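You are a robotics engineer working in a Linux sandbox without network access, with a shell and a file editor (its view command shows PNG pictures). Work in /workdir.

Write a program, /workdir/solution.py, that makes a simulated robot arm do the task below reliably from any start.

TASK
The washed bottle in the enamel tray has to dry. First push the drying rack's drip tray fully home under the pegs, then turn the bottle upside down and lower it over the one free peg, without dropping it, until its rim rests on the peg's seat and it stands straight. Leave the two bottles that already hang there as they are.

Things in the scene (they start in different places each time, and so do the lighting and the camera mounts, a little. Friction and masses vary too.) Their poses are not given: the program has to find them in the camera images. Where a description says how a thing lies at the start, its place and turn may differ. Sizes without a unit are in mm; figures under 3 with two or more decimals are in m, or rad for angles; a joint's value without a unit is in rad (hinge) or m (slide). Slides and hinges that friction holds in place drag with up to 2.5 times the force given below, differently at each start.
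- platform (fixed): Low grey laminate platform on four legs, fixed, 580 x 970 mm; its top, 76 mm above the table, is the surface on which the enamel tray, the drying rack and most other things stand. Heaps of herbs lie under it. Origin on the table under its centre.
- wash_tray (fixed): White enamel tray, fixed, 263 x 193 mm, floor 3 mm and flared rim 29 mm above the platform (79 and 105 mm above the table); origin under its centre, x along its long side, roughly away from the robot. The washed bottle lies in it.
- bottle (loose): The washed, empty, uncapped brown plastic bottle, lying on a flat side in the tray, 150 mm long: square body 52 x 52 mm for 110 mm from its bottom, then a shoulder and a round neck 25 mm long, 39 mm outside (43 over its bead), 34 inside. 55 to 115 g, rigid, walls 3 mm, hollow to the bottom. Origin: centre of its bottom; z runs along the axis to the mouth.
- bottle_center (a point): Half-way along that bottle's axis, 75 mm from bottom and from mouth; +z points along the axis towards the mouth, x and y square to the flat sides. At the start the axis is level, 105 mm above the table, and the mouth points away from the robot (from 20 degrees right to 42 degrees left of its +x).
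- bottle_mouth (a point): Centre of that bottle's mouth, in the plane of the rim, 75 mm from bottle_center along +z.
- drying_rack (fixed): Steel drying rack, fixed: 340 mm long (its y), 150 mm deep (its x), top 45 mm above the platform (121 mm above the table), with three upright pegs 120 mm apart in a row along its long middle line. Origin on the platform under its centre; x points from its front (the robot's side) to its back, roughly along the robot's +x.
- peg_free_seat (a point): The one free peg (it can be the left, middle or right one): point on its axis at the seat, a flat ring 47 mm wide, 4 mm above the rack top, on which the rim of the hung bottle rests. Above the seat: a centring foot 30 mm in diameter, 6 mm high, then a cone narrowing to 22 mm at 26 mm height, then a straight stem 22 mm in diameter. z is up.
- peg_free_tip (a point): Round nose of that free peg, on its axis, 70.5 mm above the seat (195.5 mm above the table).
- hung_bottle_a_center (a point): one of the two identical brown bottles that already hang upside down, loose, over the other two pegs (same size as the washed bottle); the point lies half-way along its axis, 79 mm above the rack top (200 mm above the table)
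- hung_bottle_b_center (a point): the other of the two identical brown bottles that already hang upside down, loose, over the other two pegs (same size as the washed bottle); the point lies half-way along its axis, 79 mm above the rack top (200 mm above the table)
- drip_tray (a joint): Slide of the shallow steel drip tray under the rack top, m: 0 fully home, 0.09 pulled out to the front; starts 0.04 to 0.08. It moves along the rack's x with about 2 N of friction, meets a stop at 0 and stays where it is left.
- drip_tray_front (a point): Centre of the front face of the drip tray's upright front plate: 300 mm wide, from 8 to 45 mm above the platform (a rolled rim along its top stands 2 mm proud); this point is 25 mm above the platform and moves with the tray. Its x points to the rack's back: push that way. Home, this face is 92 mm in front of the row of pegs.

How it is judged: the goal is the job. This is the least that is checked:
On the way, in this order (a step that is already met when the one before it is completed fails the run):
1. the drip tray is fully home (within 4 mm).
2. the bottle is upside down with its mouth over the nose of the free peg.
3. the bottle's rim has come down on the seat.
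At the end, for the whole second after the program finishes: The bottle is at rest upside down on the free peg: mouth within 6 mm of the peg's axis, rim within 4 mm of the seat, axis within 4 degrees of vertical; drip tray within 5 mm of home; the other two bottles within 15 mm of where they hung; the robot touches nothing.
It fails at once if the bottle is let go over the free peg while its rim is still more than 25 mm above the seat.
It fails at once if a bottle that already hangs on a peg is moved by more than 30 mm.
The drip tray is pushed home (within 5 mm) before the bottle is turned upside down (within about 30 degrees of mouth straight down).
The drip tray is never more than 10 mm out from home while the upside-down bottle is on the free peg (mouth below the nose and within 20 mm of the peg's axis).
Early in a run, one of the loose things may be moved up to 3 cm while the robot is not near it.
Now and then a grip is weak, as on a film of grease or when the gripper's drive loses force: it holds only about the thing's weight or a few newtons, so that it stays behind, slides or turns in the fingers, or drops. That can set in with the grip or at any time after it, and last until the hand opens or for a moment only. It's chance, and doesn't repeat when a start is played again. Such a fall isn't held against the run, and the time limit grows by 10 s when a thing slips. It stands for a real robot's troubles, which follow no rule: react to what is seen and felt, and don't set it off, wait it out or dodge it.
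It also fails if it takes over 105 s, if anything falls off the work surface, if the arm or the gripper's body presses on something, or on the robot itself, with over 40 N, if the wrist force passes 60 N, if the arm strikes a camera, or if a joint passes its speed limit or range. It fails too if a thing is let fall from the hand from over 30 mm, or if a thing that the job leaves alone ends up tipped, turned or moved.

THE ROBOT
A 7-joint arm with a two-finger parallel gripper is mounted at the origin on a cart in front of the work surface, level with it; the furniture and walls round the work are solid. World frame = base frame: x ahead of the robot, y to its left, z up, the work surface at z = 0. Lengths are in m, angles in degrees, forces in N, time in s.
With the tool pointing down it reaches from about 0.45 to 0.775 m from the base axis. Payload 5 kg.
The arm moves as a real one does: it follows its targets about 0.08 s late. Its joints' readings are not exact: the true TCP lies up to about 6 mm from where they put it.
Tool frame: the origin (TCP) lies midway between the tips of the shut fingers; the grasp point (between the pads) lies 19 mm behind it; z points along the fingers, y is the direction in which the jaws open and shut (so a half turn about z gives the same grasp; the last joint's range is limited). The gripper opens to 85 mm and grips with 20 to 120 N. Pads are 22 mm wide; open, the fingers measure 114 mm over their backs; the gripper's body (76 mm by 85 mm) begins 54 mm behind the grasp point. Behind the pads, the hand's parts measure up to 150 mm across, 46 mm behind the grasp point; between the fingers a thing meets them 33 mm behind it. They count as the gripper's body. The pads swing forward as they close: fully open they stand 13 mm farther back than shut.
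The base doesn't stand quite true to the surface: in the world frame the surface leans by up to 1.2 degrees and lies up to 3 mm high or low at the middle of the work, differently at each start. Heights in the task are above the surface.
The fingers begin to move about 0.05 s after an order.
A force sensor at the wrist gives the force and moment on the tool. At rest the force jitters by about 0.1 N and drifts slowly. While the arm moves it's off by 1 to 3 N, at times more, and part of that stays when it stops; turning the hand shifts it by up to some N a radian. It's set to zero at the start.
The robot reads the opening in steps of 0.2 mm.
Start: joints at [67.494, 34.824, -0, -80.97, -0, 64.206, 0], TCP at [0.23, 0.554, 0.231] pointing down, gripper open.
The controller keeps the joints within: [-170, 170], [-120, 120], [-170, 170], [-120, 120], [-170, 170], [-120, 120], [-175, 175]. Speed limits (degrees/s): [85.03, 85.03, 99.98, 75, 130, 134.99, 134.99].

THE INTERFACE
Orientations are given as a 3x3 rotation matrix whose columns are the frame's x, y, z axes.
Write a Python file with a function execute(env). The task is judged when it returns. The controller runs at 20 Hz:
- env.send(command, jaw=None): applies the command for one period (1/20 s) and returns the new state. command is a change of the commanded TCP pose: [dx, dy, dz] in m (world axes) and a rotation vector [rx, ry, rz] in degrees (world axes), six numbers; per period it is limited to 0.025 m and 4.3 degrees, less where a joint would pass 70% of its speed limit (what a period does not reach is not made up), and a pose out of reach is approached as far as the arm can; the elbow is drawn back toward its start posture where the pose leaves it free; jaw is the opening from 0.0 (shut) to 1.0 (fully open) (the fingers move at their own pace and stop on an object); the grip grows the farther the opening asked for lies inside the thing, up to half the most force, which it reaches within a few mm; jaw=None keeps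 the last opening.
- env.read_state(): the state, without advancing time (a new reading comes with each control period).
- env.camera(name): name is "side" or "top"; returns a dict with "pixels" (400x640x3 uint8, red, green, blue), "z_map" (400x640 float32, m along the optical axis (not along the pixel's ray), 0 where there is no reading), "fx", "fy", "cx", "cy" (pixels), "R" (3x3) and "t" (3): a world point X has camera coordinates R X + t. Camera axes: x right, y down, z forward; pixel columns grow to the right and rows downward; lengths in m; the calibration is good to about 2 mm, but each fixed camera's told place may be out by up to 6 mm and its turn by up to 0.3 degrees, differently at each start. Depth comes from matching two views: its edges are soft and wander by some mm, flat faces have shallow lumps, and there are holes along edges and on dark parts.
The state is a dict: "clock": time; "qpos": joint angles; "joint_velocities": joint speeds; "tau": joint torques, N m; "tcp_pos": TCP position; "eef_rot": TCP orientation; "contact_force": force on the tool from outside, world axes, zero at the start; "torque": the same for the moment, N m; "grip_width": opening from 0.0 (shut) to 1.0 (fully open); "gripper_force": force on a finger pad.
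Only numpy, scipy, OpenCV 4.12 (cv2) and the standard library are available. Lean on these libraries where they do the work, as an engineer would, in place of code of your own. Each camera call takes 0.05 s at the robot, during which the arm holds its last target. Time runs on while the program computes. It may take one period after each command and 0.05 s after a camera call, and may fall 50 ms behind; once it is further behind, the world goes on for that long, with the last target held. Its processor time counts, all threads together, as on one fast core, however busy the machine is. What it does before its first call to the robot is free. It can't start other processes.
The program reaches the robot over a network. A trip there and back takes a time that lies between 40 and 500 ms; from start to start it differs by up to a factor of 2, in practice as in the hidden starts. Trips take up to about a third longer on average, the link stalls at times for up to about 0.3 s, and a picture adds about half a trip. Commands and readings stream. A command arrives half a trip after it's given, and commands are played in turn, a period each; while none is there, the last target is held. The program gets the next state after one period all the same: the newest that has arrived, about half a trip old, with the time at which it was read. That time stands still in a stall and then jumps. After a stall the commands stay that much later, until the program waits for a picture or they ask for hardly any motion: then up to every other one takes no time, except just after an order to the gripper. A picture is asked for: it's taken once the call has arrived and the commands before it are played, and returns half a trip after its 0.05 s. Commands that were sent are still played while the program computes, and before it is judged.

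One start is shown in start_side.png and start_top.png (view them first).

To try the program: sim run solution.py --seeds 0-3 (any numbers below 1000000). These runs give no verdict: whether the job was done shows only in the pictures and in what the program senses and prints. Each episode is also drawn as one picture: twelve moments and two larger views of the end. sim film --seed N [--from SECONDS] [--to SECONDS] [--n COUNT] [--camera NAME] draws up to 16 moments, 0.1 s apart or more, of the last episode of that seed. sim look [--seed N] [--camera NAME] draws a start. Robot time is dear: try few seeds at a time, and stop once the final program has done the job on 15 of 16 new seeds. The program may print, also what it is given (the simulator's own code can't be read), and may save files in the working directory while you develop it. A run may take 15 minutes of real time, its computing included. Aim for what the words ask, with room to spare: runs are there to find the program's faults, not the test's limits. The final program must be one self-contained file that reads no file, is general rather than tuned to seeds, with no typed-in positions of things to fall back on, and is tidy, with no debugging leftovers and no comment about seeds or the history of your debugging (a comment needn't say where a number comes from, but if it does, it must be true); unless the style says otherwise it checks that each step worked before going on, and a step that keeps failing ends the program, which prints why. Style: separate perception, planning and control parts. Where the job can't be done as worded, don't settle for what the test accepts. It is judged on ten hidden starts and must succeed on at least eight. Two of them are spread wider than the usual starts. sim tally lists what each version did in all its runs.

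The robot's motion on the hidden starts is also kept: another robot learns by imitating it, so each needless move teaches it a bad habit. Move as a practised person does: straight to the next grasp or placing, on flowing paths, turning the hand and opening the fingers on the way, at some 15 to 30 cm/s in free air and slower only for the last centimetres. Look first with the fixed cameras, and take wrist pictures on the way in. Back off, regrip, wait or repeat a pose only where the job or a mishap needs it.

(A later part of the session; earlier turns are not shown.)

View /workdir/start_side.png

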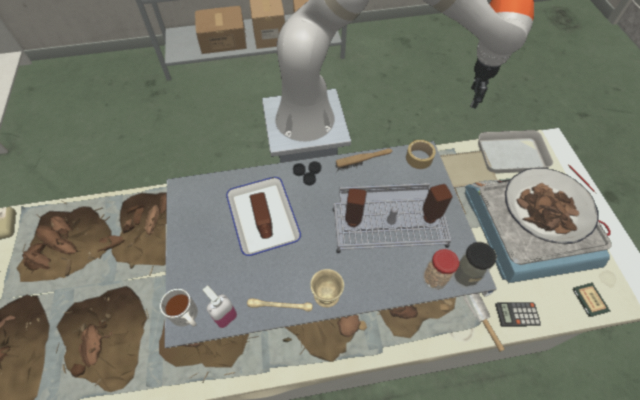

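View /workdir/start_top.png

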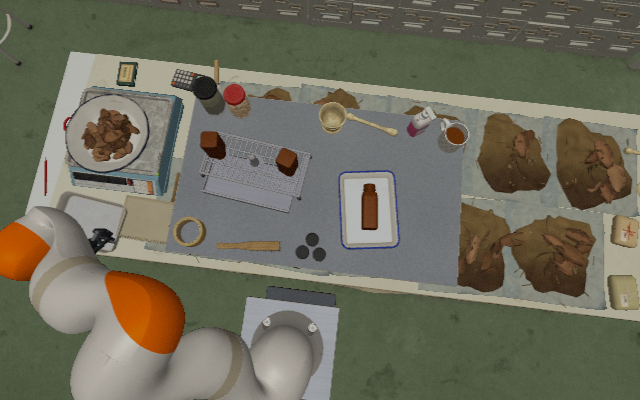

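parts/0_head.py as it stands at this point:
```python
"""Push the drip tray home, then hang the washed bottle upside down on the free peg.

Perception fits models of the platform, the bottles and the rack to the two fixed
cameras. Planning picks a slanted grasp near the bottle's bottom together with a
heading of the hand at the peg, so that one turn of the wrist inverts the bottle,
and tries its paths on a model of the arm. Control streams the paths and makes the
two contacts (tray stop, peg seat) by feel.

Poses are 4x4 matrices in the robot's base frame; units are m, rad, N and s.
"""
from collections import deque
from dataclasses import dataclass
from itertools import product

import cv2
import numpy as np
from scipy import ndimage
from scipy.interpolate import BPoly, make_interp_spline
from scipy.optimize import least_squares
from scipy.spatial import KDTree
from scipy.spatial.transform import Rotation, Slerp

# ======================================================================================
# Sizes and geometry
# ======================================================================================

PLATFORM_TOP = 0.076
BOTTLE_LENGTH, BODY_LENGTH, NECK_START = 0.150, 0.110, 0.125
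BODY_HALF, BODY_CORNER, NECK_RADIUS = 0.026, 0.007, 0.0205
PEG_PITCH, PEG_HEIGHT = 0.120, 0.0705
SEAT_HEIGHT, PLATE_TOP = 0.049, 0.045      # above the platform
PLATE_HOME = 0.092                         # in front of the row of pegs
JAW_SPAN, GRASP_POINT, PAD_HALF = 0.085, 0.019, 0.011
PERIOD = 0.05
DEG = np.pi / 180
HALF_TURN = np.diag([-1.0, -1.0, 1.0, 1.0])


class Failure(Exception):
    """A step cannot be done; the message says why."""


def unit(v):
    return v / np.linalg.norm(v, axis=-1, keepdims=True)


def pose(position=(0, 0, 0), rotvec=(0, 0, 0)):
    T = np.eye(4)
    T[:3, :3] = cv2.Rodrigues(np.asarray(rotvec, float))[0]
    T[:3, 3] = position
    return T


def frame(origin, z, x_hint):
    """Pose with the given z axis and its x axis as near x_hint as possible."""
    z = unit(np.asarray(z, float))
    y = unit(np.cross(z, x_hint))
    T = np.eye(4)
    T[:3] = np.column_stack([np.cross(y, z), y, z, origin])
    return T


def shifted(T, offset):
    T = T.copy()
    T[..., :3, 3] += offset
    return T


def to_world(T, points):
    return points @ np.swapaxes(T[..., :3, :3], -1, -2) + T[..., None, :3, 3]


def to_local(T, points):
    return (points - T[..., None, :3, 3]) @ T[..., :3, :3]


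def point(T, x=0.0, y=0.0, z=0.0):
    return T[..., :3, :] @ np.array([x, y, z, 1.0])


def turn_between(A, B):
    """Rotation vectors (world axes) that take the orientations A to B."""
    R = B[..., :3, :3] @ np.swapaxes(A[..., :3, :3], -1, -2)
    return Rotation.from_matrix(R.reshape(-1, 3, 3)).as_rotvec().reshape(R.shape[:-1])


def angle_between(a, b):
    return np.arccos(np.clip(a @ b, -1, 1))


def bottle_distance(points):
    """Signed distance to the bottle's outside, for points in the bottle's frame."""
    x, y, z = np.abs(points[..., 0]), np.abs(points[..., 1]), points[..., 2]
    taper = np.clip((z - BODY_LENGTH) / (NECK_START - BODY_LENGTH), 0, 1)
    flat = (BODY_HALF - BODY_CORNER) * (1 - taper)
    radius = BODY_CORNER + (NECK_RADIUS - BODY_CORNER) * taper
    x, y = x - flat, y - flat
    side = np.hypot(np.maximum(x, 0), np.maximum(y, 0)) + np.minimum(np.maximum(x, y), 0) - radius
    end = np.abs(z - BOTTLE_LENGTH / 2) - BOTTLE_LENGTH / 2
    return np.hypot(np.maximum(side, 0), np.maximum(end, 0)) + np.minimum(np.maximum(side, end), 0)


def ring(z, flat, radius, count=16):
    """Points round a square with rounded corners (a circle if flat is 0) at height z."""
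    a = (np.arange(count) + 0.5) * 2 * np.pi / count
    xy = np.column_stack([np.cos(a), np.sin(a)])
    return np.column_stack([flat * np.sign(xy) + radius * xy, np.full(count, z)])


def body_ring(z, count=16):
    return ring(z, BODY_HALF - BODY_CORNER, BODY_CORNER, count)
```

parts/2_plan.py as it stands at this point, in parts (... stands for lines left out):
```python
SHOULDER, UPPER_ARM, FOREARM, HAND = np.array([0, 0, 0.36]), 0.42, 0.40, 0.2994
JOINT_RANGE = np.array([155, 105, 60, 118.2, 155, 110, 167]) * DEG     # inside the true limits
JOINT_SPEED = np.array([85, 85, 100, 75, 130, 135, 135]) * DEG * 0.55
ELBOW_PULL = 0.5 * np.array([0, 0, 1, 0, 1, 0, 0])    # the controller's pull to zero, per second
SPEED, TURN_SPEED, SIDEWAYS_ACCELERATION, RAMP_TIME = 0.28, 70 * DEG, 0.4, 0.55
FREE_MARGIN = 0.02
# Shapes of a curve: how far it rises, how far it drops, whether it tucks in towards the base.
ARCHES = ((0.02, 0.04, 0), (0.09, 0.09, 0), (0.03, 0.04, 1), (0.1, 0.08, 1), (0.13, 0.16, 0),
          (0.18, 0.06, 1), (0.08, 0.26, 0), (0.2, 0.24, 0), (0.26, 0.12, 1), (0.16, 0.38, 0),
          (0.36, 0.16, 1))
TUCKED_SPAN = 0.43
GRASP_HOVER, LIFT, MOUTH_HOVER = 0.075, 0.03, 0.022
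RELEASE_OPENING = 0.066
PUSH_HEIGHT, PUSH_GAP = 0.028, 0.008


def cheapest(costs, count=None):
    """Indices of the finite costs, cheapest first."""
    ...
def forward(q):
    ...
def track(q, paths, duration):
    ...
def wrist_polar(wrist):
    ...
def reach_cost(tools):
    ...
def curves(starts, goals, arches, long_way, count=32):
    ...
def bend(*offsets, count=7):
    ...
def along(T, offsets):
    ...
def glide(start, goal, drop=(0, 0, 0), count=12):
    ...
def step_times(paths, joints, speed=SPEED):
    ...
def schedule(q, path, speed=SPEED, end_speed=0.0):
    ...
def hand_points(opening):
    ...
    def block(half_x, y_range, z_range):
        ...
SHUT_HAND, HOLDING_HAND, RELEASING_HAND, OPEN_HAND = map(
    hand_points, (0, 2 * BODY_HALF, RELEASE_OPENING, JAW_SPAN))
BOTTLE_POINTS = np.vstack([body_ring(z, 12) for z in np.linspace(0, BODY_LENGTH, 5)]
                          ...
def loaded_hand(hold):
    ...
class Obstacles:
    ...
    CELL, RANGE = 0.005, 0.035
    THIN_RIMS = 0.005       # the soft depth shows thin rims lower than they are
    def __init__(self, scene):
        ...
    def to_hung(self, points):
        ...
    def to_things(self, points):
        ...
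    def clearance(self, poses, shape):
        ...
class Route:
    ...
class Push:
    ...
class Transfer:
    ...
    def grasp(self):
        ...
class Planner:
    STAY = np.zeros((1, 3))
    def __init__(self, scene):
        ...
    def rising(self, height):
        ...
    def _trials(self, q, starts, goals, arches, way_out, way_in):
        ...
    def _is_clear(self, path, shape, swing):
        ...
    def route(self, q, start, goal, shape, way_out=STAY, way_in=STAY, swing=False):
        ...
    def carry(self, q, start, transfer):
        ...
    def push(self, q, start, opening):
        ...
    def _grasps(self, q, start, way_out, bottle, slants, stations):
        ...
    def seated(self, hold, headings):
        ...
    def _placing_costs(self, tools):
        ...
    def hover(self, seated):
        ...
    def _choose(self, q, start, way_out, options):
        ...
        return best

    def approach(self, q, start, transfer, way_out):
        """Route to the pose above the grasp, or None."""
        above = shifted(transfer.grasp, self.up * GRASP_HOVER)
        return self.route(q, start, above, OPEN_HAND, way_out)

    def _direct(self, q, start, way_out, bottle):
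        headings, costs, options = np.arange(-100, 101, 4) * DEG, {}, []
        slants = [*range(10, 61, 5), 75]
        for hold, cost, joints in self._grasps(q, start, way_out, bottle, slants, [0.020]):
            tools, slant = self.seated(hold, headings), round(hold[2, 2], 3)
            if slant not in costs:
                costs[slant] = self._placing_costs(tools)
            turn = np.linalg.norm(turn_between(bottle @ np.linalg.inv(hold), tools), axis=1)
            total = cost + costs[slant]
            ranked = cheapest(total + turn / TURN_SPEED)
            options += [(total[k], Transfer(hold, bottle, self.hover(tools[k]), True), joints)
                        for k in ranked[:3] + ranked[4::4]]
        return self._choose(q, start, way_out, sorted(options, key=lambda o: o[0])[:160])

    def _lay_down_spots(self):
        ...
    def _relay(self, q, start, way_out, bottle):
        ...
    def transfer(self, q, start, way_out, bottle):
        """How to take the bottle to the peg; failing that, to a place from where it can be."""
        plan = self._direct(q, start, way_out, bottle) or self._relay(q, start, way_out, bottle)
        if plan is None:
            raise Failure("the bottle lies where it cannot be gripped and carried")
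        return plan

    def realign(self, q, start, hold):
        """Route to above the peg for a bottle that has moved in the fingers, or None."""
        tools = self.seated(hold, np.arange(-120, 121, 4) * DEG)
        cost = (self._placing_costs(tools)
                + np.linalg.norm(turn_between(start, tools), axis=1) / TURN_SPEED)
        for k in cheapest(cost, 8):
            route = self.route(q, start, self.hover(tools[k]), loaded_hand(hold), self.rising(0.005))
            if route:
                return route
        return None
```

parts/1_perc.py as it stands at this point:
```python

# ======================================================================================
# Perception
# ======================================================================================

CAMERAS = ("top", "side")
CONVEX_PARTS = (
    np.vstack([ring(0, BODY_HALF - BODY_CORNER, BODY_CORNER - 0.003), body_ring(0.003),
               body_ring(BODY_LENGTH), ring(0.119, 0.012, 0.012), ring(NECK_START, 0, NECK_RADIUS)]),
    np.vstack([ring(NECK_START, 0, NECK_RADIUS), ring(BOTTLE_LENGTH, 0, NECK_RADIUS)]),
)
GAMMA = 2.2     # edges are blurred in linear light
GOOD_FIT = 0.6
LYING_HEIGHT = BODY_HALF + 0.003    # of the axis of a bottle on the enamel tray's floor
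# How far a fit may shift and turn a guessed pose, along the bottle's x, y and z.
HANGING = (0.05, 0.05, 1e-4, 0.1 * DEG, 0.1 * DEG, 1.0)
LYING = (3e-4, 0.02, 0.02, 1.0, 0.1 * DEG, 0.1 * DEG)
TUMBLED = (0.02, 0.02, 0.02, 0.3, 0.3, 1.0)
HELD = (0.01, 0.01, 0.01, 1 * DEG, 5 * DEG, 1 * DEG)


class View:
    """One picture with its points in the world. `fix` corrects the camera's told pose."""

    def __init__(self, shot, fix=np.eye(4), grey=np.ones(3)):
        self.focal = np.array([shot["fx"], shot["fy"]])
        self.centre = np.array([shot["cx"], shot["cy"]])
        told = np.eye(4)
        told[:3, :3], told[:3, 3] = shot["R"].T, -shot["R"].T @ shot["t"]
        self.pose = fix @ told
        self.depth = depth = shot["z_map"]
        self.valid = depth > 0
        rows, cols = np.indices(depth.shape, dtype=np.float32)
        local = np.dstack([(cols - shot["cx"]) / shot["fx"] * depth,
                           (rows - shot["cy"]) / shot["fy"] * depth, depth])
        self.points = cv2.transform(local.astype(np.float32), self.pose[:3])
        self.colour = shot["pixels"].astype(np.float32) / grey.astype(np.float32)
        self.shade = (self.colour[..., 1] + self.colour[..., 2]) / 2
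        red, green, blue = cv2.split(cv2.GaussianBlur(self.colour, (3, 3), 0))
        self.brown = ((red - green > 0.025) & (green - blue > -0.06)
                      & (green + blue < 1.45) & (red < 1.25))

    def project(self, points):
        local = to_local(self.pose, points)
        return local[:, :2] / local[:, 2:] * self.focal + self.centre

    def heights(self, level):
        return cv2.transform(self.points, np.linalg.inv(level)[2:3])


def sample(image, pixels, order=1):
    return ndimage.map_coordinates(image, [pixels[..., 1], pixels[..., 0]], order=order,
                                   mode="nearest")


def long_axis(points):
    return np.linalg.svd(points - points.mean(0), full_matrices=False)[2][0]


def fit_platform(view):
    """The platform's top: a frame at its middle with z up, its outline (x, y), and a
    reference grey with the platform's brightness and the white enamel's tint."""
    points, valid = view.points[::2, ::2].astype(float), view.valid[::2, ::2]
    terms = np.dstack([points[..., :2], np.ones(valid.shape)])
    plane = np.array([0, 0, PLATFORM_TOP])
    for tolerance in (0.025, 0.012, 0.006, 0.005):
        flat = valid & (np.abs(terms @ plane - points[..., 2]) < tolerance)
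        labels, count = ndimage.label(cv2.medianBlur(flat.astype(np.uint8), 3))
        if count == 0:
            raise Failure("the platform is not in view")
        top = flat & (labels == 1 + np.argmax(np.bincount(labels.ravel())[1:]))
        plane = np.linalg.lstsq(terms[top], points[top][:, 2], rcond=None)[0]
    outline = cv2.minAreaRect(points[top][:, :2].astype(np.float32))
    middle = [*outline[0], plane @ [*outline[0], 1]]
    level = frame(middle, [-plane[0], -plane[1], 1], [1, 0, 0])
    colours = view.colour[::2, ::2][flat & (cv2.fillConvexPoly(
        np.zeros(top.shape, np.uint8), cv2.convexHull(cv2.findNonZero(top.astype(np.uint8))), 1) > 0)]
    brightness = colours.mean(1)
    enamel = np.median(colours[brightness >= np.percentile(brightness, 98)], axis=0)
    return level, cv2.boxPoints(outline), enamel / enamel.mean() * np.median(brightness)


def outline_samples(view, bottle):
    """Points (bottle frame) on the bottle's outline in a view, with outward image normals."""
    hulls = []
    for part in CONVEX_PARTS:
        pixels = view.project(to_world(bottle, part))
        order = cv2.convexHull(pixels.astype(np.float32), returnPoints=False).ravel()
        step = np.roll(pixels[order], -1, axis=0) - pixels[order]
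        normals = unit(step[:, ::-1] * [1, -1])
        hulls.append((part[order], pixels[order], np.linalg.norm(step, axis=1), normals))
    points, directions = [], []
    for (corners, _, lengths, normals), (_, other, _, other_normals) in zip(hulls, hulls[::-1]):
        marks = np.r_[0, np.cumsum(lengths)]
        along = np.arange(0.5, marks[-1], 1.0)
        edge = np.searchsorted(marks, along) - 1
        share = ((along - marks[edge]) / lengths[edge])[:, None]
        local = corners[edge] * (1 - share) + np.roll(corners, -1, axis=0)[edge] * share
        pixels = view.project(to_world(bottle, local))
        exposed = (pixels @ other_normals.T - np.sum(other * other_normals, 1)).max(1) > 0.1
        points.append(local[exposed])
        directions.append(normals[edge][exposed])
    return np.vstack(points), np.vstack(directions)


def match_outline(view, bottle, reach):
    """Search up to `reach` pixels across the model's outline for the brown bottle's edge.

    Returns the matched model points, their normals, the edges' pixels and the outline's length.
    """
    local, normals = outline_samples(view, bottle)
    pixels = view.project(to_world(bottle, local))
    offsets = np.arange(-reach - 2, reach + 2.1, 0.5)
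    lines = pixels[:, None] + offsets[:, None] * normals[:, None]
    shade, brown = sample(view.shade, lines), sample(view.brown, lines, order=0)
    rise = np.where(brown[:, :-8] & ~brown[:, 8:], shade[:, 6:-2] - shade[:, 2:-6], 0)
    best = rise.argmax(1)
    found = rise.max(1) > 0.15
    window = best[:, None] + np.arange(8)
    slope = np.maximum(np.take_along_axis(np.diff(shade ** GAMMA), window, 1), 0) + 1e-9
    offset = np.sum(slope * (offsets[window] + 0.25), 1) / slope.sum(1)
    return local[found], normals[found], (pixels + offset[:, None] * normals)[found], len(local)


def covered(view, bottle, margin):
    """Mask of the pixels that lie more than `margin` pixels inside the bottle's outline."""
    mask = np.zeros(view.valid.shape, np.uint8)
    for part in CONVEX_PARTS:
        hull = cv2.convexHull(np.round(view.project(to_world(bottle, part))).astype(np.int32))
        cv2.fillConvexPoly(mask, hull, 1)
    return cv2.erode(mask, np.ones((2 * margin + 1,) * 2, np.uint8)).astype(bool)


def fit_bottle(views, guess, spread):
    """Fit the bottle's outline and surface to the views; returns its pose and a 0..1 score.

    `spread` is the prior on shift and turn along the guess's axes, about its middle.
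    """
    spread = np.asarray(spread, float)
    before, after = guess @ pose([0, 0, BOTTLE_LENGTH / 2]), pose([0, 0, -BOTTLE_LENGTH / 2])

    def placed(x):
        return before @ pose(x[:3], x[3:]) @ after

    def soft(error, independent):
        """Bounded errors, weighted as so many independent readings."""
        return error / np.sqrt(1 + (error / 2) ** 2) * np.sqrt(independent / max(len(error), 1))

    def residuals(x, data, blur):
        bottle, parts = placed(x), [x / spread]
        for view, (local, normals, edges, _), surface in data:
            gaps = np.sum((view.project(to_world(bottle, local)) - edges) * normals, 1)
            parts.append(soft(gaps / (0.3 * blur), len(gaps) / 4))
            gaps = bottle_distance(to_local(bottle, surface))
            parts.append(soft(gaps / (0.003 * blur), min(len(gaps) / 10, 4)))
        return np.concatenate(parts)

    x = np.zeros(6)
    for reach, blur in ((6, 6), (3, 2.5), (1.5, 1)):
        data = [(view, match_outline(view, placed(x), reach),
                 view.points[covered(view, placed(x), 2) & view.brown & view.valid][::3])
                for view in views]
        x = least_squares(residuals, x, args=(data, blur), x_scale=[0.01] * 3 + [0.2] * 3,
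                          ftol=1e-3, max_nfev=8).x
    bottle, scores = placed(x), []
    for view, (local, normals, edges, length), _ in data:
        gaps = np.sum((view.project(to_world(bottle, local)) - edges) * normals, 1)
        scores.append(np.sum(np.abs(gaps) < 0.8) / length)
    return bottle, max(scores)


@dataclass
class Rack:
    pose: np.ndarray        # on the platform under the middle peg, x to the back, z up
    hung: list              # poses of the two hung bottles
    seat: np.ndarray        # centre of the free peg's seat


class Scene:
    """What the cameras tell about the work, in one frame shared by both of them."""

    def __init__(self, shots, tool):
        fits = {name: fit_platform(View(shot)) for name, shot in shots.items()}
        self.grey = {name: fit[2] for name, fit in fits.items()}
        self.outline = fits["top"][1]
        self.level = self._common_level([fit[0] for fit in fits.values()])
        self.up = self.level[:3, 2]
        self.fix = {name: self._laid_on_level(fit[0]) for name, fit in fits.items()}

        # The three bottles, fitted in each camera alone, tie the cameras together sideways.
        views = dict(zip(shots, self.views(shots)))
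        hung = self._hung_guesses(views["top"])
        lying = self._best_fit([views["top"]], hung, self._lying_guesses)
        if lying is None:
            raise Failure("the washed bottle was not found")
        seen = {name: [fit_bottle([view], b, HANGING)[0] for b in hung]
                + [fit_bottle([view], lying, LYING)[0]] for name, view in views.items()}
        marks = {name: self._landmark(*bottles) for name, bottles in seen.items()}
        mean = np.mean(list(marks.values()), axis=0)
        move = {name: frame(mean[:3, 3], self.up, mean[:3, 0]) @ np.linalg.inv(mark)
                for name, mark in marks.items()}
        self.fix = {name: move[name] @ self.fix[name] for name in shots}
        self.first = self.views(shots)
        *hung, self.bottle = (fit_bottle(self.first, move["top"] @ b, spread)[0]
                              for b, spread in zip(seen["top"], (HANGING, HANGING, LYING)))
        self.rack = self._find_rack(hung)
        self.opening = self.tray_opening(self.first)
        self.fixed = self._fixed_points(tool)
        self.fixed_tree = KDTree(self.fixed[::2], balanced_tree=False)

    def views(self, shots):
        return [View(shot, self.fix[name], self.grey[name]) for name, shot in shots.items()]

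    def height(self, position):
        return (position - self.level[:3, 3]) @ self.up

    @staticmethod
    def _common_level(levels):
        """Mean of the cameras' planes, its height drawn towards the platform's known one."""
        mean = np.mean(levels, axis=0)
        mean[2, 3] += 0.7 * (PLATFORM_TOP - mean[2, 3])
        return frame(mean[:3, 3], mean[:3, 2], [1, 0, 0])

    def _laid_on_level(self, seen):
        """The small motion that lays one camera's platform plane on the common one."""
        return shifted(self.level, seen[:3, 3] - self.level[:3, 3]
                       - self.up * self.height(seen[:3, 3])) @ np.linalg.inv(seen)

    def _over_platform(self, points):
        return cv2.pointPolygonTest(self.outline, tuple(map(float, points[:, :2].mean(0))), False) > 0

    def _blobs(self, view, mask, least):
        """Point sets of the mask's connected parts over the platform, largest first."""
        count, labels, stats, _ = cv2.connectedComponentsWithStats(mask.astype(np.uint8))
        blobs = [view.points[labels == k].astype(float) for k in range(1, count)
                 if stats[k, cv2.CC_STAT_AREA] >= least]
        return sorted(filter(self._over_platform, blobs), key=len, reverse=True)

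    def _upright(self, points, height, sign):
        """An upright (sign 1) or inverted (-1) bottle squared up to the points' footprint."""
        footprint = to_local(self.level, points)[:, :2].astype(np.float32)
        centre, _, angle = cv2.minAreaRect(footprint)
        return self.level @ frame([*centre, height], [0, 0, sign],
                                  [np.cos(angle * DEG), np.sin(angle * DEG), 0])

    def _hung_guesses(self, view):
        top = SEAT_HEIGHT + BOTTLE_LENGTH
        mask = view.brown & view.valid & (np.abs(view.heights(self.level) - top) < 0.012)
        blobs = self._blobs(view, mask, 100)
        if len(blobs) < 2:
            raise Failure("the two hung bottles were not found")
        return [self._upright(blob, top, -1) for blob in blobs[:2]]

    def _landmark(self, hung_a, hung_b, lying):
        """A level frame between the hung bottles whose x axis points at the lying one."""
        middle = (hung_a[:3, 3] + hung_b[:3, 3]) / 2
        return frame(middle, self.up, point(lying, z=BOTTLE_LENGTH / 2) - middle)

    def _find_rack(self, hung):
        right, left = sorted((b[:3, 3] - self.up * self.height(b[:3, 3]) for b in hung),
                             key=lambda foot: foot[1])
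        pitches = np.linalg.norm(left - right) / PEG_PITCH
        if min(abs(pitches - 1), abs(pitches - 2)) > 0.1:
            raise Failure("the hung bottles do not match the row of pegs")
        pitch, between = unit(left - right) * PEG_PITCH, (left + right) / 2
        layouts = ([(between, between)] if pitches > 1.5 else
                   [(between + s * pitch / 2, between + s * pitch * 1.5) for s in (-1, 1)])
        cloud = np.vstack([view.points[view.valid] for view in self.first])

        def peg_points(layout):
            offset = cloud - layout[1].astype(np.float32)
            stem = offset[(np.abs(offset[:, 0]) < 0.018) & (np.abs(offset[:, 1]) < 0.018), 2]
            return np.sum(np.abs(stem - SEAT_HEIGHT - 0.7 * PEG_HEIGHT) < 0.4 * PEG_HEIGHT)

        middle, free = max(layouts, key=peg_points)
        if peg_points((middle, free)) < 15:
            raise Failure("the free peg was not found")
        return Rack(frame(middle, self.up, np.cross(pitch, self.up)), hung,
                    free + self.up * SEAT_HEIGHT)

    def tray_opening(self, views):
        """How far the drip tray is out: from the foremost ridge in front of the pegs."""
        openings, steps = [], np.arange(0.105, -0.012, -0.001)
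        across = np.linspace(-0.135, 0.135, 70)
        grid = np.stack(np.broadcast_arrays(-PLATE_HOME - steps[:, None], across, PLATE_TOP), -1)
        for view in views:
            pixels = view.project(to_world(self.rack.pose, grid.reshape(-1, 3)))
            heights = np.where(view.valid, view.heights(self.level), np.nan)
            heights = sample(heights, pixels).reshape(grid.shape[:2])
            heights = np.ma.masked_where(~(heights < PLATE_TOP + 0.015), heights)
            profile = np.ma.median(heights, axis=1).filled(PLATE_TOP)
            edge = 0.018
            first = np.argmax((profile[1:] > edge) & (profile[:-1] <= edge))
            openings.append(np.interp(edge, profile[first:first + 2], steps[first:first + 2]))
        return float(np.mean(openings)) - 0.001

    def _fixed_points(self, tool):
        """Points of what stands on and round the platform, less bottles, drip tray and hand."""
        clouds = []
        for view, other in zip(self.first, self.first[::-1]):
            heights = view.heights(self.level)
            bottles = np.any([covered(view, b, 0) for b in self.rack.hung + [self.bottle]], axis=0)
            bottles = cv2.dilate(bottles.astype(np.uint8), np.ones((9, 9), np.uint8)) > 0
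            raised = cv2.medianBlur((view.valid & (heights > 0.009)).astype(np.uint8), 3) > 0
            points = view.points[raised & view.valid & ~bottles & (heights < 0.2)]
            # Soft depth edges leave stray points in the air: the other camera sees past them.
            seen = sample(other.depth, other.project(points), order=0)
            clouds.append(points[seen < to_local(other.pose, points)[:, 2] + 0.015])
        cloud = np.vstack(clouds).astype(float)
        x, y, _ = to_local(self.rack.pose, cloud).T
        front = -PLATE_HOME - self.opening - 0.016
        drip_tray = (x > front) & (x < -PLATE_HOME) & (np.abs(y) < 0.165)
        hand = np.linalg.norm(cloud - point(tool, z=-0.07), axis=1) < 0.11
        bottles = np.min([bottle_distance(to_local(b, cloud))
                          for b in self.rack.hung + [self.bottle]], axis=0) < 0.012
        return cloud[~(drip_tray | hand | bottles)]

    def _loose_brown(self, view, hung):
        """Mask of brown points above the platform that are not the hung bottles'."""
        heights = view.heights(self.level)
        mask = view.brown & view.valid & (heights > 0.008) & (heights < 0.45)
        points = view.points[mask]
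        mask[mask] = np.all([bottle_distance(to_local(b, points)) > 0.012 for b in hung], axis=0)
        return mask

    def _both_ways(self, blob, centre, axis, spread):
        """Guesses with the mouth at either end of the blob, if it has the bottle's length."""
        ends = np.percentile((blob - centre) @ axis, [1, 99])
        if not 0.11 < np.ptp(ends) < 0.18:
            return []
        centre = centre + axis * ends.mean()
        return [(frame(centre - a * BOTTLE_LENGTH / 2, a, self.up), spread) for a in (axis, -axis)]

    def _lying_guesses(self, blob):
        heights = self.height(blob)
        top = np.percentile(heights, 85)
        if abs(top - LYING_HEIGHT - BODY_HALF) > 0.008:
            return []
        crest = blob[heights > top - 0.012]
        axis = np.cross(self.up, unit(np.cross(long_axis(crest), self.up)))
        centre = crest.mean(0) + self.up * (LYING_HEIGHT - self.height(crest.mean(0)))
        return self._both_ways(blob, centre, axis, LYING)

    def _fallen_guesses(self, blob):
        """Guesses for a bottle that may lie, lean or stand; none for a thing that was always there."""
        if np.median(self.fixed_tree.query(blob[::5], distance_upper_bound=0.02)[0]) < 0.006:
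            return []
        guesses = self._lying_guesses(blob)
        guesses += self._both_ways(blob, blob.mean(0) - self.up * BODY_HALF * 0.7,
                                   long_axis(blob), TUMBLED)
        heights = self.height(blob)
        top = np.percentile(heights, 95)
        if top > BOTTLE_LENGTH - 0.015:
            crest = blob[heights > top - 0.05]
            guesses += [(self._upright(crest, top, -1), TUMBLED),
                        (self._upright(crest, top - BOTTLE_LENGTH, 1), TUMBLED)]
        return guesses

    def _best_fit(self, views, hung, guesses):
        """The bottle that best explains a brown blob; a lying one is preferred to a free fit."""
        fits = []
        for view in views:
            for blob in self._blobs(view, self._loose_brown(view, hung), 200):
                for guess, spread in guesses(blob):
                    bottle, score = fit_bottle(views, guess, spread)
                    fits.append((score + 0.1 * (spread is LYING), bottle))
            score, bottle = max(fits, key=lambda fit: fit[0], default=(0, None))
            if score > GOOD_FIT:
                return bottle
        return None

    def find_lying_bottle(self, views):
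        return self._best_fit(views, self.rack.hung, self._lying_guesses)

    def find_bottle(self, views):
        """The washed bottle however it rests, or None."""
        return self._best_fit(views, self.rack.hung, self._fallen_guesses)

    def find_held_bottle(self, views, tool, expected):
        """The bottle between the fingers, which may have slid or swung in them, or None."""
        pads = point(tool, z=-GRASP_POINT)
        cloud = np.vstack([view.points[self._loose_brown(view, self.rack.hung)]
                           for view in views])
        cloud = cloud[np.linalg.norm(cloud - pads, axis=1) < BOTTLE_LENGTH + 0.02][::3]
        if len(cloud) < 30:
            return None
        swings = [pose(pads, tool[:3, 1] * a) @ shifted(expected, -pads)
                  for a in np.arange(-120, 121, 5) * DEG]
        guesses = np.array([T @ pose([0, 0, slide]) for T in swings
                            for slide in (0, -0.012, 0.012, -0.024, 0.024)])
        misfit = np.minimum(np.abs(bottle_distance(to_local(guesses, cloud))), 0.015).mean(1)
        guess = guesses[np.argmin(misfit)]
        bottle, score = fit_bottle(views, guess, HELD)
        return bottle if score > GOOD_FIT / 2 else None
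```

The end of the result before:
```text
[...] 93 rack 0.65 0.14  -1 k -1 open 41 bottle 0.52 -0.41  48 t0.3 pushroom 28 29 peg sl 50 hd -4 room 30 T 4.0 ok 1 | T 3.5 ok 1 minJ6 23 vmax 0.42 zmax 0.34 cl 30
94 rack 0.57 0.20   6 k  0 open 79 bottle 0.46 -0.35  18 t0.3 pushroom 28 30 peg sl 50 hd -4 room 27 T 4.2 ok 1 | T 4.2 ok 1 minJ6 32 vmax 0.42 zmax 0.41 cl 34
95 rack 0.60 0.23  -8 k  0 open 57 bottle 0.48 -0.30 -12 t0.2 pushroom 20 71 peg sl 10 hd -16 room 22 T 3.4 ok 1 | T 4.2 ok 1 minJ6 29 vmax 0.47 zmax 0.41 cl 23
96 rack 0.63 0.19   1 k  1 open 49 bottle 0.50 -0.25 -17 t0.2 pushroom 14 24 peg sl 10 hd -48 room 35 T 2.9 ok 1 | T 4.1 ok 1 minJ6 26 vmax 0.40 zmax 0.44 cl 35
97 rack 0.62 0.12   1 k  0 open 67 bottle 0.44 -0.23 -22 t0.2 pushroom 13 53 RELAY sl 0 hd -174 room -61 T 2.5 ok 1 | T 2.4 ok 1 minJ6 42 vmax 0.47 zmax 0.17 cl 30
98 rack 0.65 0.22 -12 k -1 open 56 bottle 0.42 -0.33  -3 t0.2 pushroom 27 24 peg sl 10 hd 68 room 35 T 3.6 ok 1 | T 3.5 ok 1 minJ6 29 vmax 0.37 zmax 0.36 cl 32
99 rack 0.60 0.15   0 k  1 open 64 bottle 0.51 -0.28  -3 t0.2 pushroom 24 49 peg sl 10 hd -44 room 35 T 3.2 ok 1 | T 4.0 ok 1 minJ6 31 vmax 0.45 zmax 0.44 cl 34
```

```bash
cd /workdir; sed -i 's/slants = \[\*range(10, 61, 5), 75\]/slants = [*range(0, 61, 5), 75]/' parts/2_plan.py
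cat > parts/3_ctrl.py <<'E'

# ======================================================================================
# Control
# ======================================================================================

CREEP_SPEED, PRESS_ACCELERATION = 0.005, 0.15
CREEP_LEAD = 0.0018     # how far commands may run ahead of the readings near a hard stop
BUMP_FORCE = 18.0
FIRM_GRIP, WEAK_GRIP = 30.0, 8.0


class Robot:
    """Streams poses to the arm and keeps its latest state."""

    def __init__(self, env):
        self.env = env
        self.state = env.read_state()
        self.target = self.tool
        self.velocity = np.zeros(3)

    @property
    def tool(self):
        T = np.eye(4)
        T[:3, :3], T[:3, 3] = self.state["eef_rot"], self.state["tcp_pos"]
        return T

    @property
    def joints(self):
        return np.asarray(self.state["qpos"]) * DEG

    @property
    def force(self):
        return np.asarray(self.state["contact_force"])

    @property
    def opening(self):
        return self.state["grip_width"] * JAW_SPAN

    @property
    def pad_force(self):
        return self.state["gripper_force"]

    def step(self, target=None, opening=None):
        target = self.target if target is None else target
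        shift = target[:3, 3] - self.target[:3, 3]
        command = np.r_[shift, turn_between(self.target, target) / DEG]
        self.state = self.env.send(command, None if opening is None else opening / JAW_SPAN)
        self.target, self.velocity = target, shift / PERIOD

    def hold(self, duration, opening=None, until=lambda: False):
        """Stand still for a time or until a condition holds; returns whether it did."""
        for _ in range(round(duration / PERIOD)):
            self.step(opening=opening)
            if until():
                return True
        return False

    def look(self, names=CAMERAS):
        """Take pictures. The arm is at rest by then, so its target is re-based on its pose."""
        shots = {name: self.env.camera(name) for name in names}
        self.state = self.env.read_state()
        if np.abs(self.state["joint_velocities"]).max() < 0.5:
            self.target = self.tool
        return shots

    def follow(self, path, speed=SPEED, end_speed=0.0, opening=None, alarm=lambda: False):
        """Move along a path, setting the fingers once under way.

        Brakes and returns False on the alarm or on a bump.
        """
        poses, resting = schedule(self.joints, path, speed, end_speed), self.force
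        for k, target in enumerate(poses):
            self.step(target, opening if k >= len(poses) // 4 else None)
            bumped = np.linalg.norm(self.force - resting) > BUMP_FORCE
            if bumped or alarm():
                self._brake(poses[max(k - 1, 0)], 0 if bumped else 4)
                return False
        return True

    def _brake(self, previous, periods):
        shift, turn = self.target[:3, 3] - previous[:3, 3], turn_between(previous, self.target)
        for share in np.linspace(1, 0, periods + 2)[1:-1]:
            target = shifted(self.target, shift * share)
            target[:3, :3] = pose(rotvec=turn * share)[:3, :3] @ target[:3, :3]
            self.step(target)

    def press(self, direction, free, limit, speed, threshold, alarm=lambda: False):
        """Advance until the force against the motion passes `threshold`.

        Moves briskly for `free(reached)` metres, then creeps with the commands kept just ahead
        of the late readings, which bounds the force at a hard stop. Returns how far the tool
        had come at the contact, or None on the alarm or after `limit` metres without contact.
        """
        start, resting = self.target, self.force
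        sent, rate = 0.0, max(self.velocity @ direction, 0.0)
        deadline = self.state["clock"] + 12.0
        while self.state["clock"] < deadline and not alarm():
            reached = (self.tool[:3, 3] - start[:3, 3]) @ direction
            if (resting - self.force) @ direction > threshold:
                return reached
            if reached > limit:
                break
            clear = free(reached)
            braking = np.sqrt(CREEP_SPEED ** 2 + PRESS_ACCELERATION * max(clear - sent - rate * PERIOD, 0))
            rate = min(speed, rate + 2 * PRESS_ACCELERATION * PERIOD, braking)
            sent = max(sent, min(sent + rate * PERIOD, max(clear, reached) + CREEP_LEAD))
            self.step(shifted(start, direction * sent))
        return None

    def grip(self):
        """Close on the bottle; returns whether it is held firmly across its flat sides."""
        return self.hold(1.5, 0.0, lambda: self.pad_force > FIRM_GRIP) and self.holds_bottle()

    def holds_bottle(self):
        return abs(self.opening - 2 * BODY_HALF) < 0.008

    def release(self):
        self.hold(0.25, RELEASE_OPENING)


class FirstTouch:
    """Notes where the fingers meet the drip tray, to tell how far it can be pushed briskly."""
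    DOUBT = 0.011       # of the plate's place relative to the arm
    SHORT = 0.003       # of the tray's travel

    def __init__(self, robot, opening):
        self.robot, self.opening, self.resting = robot, opening, robot.force
        self.untouched, self.touched = -np.inf, False

    def __call__(self, reached):
        robot = self.robot
        self.touched |= robot.pad_force > 0.4 or np.linalg.norm(robot.force - self.resting) > 3.0
        if not self.touched:
            self.untouched = reached
        earliest = PUSH_GAP - self.DOUBT
        if self.touched and self.untouched < PUSH_GAP + self.DOUBT:
            earliest = max(earliest, self.untouched - self.SHORT)
        return earliest + self.opening


# ======================================================================================
# The job
# ======================================================================================

ATTEMPTS = 6


class Mishap(Exception):
    """The bottle is no longer where the plan has it; another attempt may succeed."""


class Job:
    def __init__(self, env):
        self.robot = Robot(env)
        self.start = self.robot.tool
        self.scene = Scene(self.robot.look(), self.start)
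        self.planner = Planner(self.scene)
        self.up, self.rack = self.scene.up, self.scene.rack

    def run(self):
        robot, planner = self.robot, self.planner
        push = planner.push(robot.joints, robot.target, self.scene.opening)
        transfer = planner.transfer(push.joints, push.home, push.way_out, self.scene.bottle)
        self.push_tray(push)
        way_out = push.way_out
        for _ in range(ATTEMPTS):
            try:
                transfer = self.reach(transfer, way_out)
                self.pick(transfer)
                self.carry(transfer)
                if transfer.to_peg:
                    self.hang(transfer.hold)
                else:
                    self.lay_down()
            except Mishap as mishap:
                print(f"{mishap}; looking again")
                self.withdraw()
            bottle = self.locate()
            if self.is_hung(bottle):
                return
            way_out = planner.rising(0.005)
            transfer = planner.transfer(robot.joints, robot.target, way_out, bottle)
        raise Failure(f"the bottle is not on the peg after {ATTEMPTS} attempts")

    def look(self, names=CAMERAS):
        return self.scene.views(self.robot.look(names))

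    def go(self, route, what, **how):
        if route is None:
            raise Mishap(f"there is no clear way {what}")
        if not self.robot.follow(route.path, **how):
            raise Mishap(f"stopped on the way {what}")

    def push_tray(self, push):
        robot = self.robot
        if not robot.follow(push.path, end_speed=0.04, opening=0.0):
            raise Failure("the hand met something on its way to the drip tray")
        travel = PUSH_GAP + push.opening
        reached = robot.press(push.direction, FirstTouch(robot, push.opening), travel + 0.016,
                              speed=0.06, threshold=8.5)
        if reached is None:
            raise Failure("the drip tray's stop was not felt")
        robot.step(shifted(robot.target, -push.direction * CREEP_LEAD))

    def reach(self, transfer, way_out):
        """Go above the bottle and check from there that it has stayed and the tray is home."""
        robot, planner, scene = self.robot, self.planner, self.scene
        for _ in range(3):
            self.go(planner.approach(robot.joints, robot.target, transfer, way_out),
                    "to the bottle", opening=JAW_SPAN)
            views, way_out = self.look(["side"]), planner.rising(0.005)
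            if scene.tray_opening(views) > 0.006:
                push = planner.push(robot.joints, robot.target, scene.tray_opening(views))
                self.push_tray(push)
                way_out = push.way_out
                continue
            bottle = scene.refind_bottle(views, transfer.bottle)
            moved = replace(transfer, bottle=bottle)
            if planner.is_workable(robot.joints, robot.target, moved):
                return moved
            transfer = planner.transfer(robot.joints, robot.target, way_out, bottle)
        raise Failure("the drip tray does not stay home, or the bottle keeps moving")

    def pick(self, transfer):
        robot = self.robot
        if not robot.follow(self.planner.descent(robot.target, transfer.grasp), speed=0.16,
                            alarm=lambda: robot.pad_force > 5.0):
            raise Mishap("the fingers met something on their way down")
        if not robot.grip():
            raise Mishap("the grip is empty or weak")

    def carry(self, transfer):
        robot = self.robot
        self.go(self.planner.carry(robot.joints, robot.target, transfer), "with the bottle",
                alarm=lambda: not robot.holds_bottle())

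    def lay_down(self):
        if self.robot.press(-self.up, lambda _: 0.002, 0.025, speed=0.03, threshold=4.0) is None:
            raise Mishap("the bottle was not felt to touch down")
        self.withdraw()

    def see_held(self, hold):
        """Where the held bottle is, in the cameras' frame."""
        robot = self.robot
        views = self.look()
        bottle = self.scene.find_held_bottle(views, robot.target, robot.target @ hold)
        if bottle is None or not robot.holds_bottle():
            raise Mishap("the bottle has left the fingers")
        return bottle

    def hang(self, hold):
        """Line the mouth up with the peg by sight, then lower the bottle to the seat by feel."""
        robot, planner = self.robot, self.planner
        for _ in range(5):
            bottle = self.see_held(hold)
            hold = np.linalg.inv(robot.target) @ bottle
            entry = planner.entry(robot.target, bottle)
            if entry is None:
                self.go(planner.realign(robot.joints, robot.target, hold), "to line the bottle up",
                        alarm=lambda: not robot.holds_bottle())
            elif self.lower(entry):
                self.withdraw()
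                return
        raise Failure("the bottle does not go down over the peg")

    def lower(self, entry):
        """Lower the bottle from the peg's nose; if it catches early, lift it off again."""
        robot = self.robot
        above = robot.target
        robot.follow(entry, speed=0.08, end_speed=0.04)
        travel = PEG_HEIGHT + ENTRY_GAP
        reached = robot.press(-self.up, lambda _: travel - 0.004, travel + 0.012, speed=0.06,
                              threshold=6.0, alarm=lambda: not robot.holds_bottle())
        if not robot.holds_bottle():
            raise Mishap("the bottle slid out of the fingers over the peg")
        if reached is not None and reached > travel - 0.008:
            robot.step(shifted(robot.target, self.up * CREEP_LEAD / 2))
            return True
        print("the bottle did not reach the seat; lining it up again")
        robot.follow(glide(robot.target, shifted(robot.target, self.up * (
            (above[:3, 3] - robot.target[:3, 3]) @ self.up))), speed=0.12)
        return False

    def withdraw(self):
        """Open the fingers and lift them clear."""
        robot = self.robot
        robot.release()
        robot.follow(glide(robot.target, shifted(robot.target, self.up * GRASP_HOVER)), speed=0.18)

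    def locate(self):
        """Find the bottle, moving the arm out of the view if it hides it."""
        robot = self.robot
        bottle = self.scene.find_bottle(self.look())
        if bottle is None:
            route = self.planner.route(robot.joints, robot.target, self.start, OPEN_HAND,
                                       self.planner.rising(0.005))
            if route:
                robot.follow(route.path)
                bottle = self.scene.find_bottle(self.look())
        if bottle is None:
            raise Failure("the bottle cannot be found")
        return bottle

    def is_hung(self, bottle):
        return (np.linalg.norm(point(bottle, z=BOTTLE_LENGTH) - self.rack.seat) < 0.009
                and angle_between(bottle[:3, 2], -self.up) < 6 * DEG)


def execute(env):
    try:
        Job(env).run()
        print("the drip tray is home and the bottle hangs on the free peg")
    except Failure as failure:
        print(f"stopped: {failure}")
E
python3 - <<'E'
s=open('parts/2_plan.py').read()
s=s.replace("GRASP_HOVER, LIFT, MOUTH_HOVER = 0.075, 0.03, 0.022","GRASP_HOVER, LIFT, MOUTH_HOVER, ENTRY_GAP = 0.075, 0.03, 0.024, 0.003")
s=s.replace('''    def _direct(self''','''    def descent(self, start, grasp):
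        return glide(start, grasp, self.up * 0.6 * GRASP_HOVER)

    def is_workable(self, q, start, transfer):
        """Whether a transfer can go ahead from a pose more or less above its grasp."""
        grasp = transfer.grasp
        joints, reached = track(q, self.descent(start, grasp)[None], 1.0)
        offset = np.linalg.norm(grasp[:3, 3] + self.up * GRASP_HOVER - start[:3, 3])
        return bool(reached[0] and offset < 0.045
                    and angle_between(grasp[:3, 1], start[:3, 1]) < 30 * DEG
                    and self.obstacles.clearance(grasp, OPEN_HAND) > 0.002
                    and self.carry(joints[0, -1], grasp, transfer))

    def _direct(self''')
s=s.replace('''    def realign(self''','''    def entry(self, start, bottle):
        """Path that brings the mouth onto the peg's nose, upright; None if it is too far off."""
        nose = self.rack.seat + self.up * (PEG_HEIGHT + ENTRY_GAP)
        offset = point(bottle, z=BOTTLE_LENGTH) - nose
        height = offset @ self.up
        if (angle_between(bottle[:3, 2], -self.up) > 5 * DEG or height < 0.004
                or np.linalg.norm(offset - height * self.up) > 0.018):
            return None
        upright = frame(nose + self.up * BOTTLE_LENGTH, -self.up, bottle[:3, 0])
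        return glide(start, upright @ np.linalg.inv(bottle) @ start, self.up * 0.7 * height)

    def realign(self''')
open('parts/2_plan.py','w').write(s)
s=open('parts/1_perc.py').read()
a=s.index("    def find_lying_bottle"); b=s.index("    def find_bottle")
s=s[:a]+'''    def refind_bottle(self, views, bottle):
        """The bottle's pose, updated if the views show that it now lies somewhere else."""
        seen = self._best_fit(views, self.rack.hung, self._lying_guesses)
        ends = np.array([[0, 0, 0], [0, 0, BOTTLE_LENGTH]])
        if seen is None or np.abs(to_world(seen, ends) - to_world(bottle, ends)).max() < 0.006:
            return bottle
        # Keep the same face of the square body as x, so that a planned grasp still applies.
        faces = [seen @ pose(rotvec=[0, 0, k * np.pi / 2]) for k in range(4)]
        return max(faces, key=lambda face: face[:3, 0] @ bottle[:3, 0])

'''+s[b:]
open('parts/1_perc.py','w').write(s)
E
sed -i 's/import dataclass/import dataclass, replace/; /^from collections/d' parts/0_head.py
cat > hook.py <<'E'


# ---- development logging ----
import pickle as _pk
_execute = execute
class _Env:
    def __init__(s, env): s.env, s.log, s.pics, s.ev = env, [], [], []
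    def read_state(s): return s.env.read_state()
    def send(s, c, jaw=None):
        st = s.env.send(c, jaw); s.log.append((np.array(c), jaw, st)); return st
    def camera(s, n):
        p = s.env.camera(n); s.pics.append((n, len(s.log), p, s.env.read_state())); return p
def _trace(cls, name, show=None):
    f = getattr(cls, name)
    def g(self, *a, **k):
        i0 = len(_E.log)
        try: r = f(self, *a, **k)
        except Exception as e:
            print('  ', name, 'raised', repr(e), i0, len(_E.log)); raise
        F = [np.linalg.norm(l[2]['contact_force']) for l in _E.log[i0:]] or [0]
        t = _E.read_state()['clock']
        print('   %5.1f %s [%d:%d] Fmax %.0f %s' % (t, name, i0, len(_E.log), max(F), show(self, r, *a, **k) if show else ''))
        return r
    setattr(cls, name, g)
np.set_printoptions(precision=1, suppress=True, linewidth=200)
def _press(s, r, d, free, limit, **k):
    return 'reached %s free %.1f F %s %s' % (r and round(r*1e3, 1), free(0)*1e3, s.force, 'touch %.1f open %.1f' % (free.untouched*1e3, free.opening*1e3) if hasattr(free, 'opening') else '')
_trace(Robot, 'press', _press)
_trace(Planner, 'transfer', lambda s, r, *a: 'peg %d slant %.0f head %.0f' % (r.to_peg, np.arcsin(r.hold[2,2])/DEG, np.arctan2(r.goal[1,2], r.goal[0,2])/DEG))
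_trace(Job, 'reach', lambda s, r, t, w: 'moved %s' % ((r.bottle - t.bottle)[:3, 3]*1e3))
_trace(Job, 'pick', lambda s, r, t: 'w %.1f pad %.0f' % (s.robot.opening*1e3, s.robot.pad_force))
_trace(Job, 'carry', lambda s, r, t: 'w %.1f pad %.0f q %s' % (s.robot.opening*1e3, s.robot.pad_force, s.robot.joints/DEG))
_trace(Job, 'see_held', lambda s, r, h: 'mouth-seat %s tilt %.1f' % ((point(r, z=.15) - s.rack.seat) @ s.rack.pose[:3,:3]*1e3, angle_between(r[:3,2], -s.up)/DEG))
_trace(Job, 'locate', lambda s, r: 'mouth-seat %s tilt %.1f' % ((point(r, z=.15) - s.rack.seat) @ s.rack.pose[:3,:3]*1e3, angle_between(r[:3,2], -s.up)/DEG))
_trace(Scene, 'tray_opening', lambda s, r, v: '%.1f' % (r*1e3))
_trace(Job, 'withdraw')
def execute(env):
    global _E
    _E = _Env(env)
    try: _execute(_E)
    finally:
        k = int(_E.pics[0][2]['t'][0]*1e6) % 100000
        print('log', k, 'min pad while held', min([l[2]['gripper_force'] for l in _E.log if abs(l[2]['grip_width']-.61) < .03][8:-8] or [0]))
        _pk.dump((_E.log, _E.pics), open('/workdir/log/r%d.pkl' % k, 'wb'))
E
cat > build.sh <<'E'
cat parts/0_head.py parts/1_perc.py parts/2_plan.py parts/3_ctrl.py > solution.py; cp solution.py perc.py; cat solution.py hook.py > dev.py
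E
sh build.sh; sim run dev.py --seeds 0-1
```

```text
seed 0: ran (30.57 s, 1.47 s of it while the program computed)
  peaks (forces smoothed over 0.04 s; joint_speed as a share of its limit): {'wrist_N': 30.87, 'joint_speed': 0.51}
  printed:
         1.0 tray_opening [0:0] Fmax 0 56.3
         1.3 transfer [0:0] Fmax 0 peg 1 slant 50 head -64
         7.4 press [47:122] Fmax 11 reached 67.1 free 59.8 F [-8.1  2.6  6.2] touch 6.5 open 56.3
        11.6 tray_opening [197:197] Fmax 0 -0.5
        11.7 reach [123:197] Fmax 22 moved [-2.5 -4.9  0.6]
        13.2 pick [197:228] Fmax 22 w 51.5 pad 38
       carry raised Mishap('stopped on the way with the bottle') 228 235
    stopped on the way with the bottle; looking again
        14.7 withdraw [235:259] Fmax 4 
        15.9 locate [259:259] Fmax 0 mouth-seat [  26.6 -304.   -20.6] tilt 90.0
        16.0 transfer [259:259] Fmax 0 peg 1 slant 50 head -64
        17.3 tray_opening [276:276] Fmax 0 -0.7
        17.4 reach [259:276] Fmax 3 moved [0. 0. 0.]
        19.0 pick [276:309] Fmax 7 w 51.3 pad 60
        22.4 carry [309:376] Fmax 8 w 51.3 pad 62 q [  2.1  18.1  27.4 -99.9 -49.4  73.6 112. ]
        23.3 see_held [376:376] Fmax 0 mouth-seat [-3.1  2.2 81.8] tilt 1.4
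        27.3 press [387:456] Fmax 6 reached 73.9 free 69.5 F [ 0.3 -1.2  6.2] 
        27.9 withdraw [457:467] Fmax 33 
        29.2 locate [467:467] Fmax 0 mouth-seat [ 0.2  0.3 -1. ] tilt 0.7
    the drip tray is home and the bottle hangs on the free peg
    log 60725 min pad while held 60.37445068359375
seed 1: ran (33.42 s, 1.72 s of it while the program computed)
  peaks (forces smoothed over 0.04 s; joint_speed as a share of its limit): {'wrist_N': 23.69, 'joint_speed': 0.47}
  printed:
         0.8 tray_opening [0:0] Fmax 0 61.2
         1.0 transfer [0:0] Fmax 0 peg 1 slant 15 head -12
         6.6 press [53:110] Fmax 13 reached 71.6 free 68.2 F [-10.3  -0.2   7.8] touch 10.0 open 61.2
         9.8 tray_opening [166:166] Fmax 0 -3.4
         9.9 reach [111:166] Fmax 24 moved [0. 0. 0.]
        11.4 pick [166:197] Fmax 18 w 51.3 pad 59
       carry raised Mishap('stopped on the way with the bottle') 197 205
    stopped on the way with the bottle; looking again
        13.0 withdraw [205:229] Fmax 3 
        14.1 locate [229:229] Fmax 0 mouth-seat [ -78.1 -361.4  -19.9] tilt 90.0
        14.2 transfer [229:229] Fmax 0 peg 1 slant 15 head -12
        15.4 tray_opening [244:244] Fmax 0 -1.9
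        15.5 reach [229:244] Fmax 4 moved [0. 0. 0.]
        17.1 pick [244:275] Fmax 22 w 51.3 pad 60
       carry raised Mishap('stopped on the way with the bottle') 275 282
    stopped on the way with the bottle; looking again
        18.6 withdraw [282:306] Fmax 4 
        19.6 locate [306:306] Fmax 0 mouth-seat [ -77.4 -368.9  -20. ] tilt 90.0
        19.7 transfer [306:306] Fmax 0 peg 1 slant 15 head -12
        20.7 tray_opening [319:319] Fmax 0 -3.7
        20.8 reach [306:319] Fmax 5 moved [0. 0. 0.]
        22.4 pick [319:351] Fmax 6 w 51.1 pad 63
        26.3 carry [351:429] Fmax 7 w 51.1 pad 62 q [  41.6   24.2   -4.5 -114.6 -110.2   50.5  -39.2]
        27.1 see_held [429:429] Fmax 0 mouth-seat [-3.8 -2.8 88. ] tilt 1.4
        30.7 press [438:501] Fmax 8 reached 75.1 free 69.5 F [-2.1  1.6  7.1] 
        31.1 withdraw [502:509] Fmax 20 
        32.0 locate [509:509] Fmax 0 mouth-seat [ 0.3  0.6 -1. ] tilt 1.0
    the drip tray is home and the bottle hangs on the free peg
    log 50244 min pad while held 0.0
seed 0 drawn, picture: /workdir/pics/film_15_0.png
seed 1 drawn, picture: /workdir/pics/film_15_1.png
2 run
```

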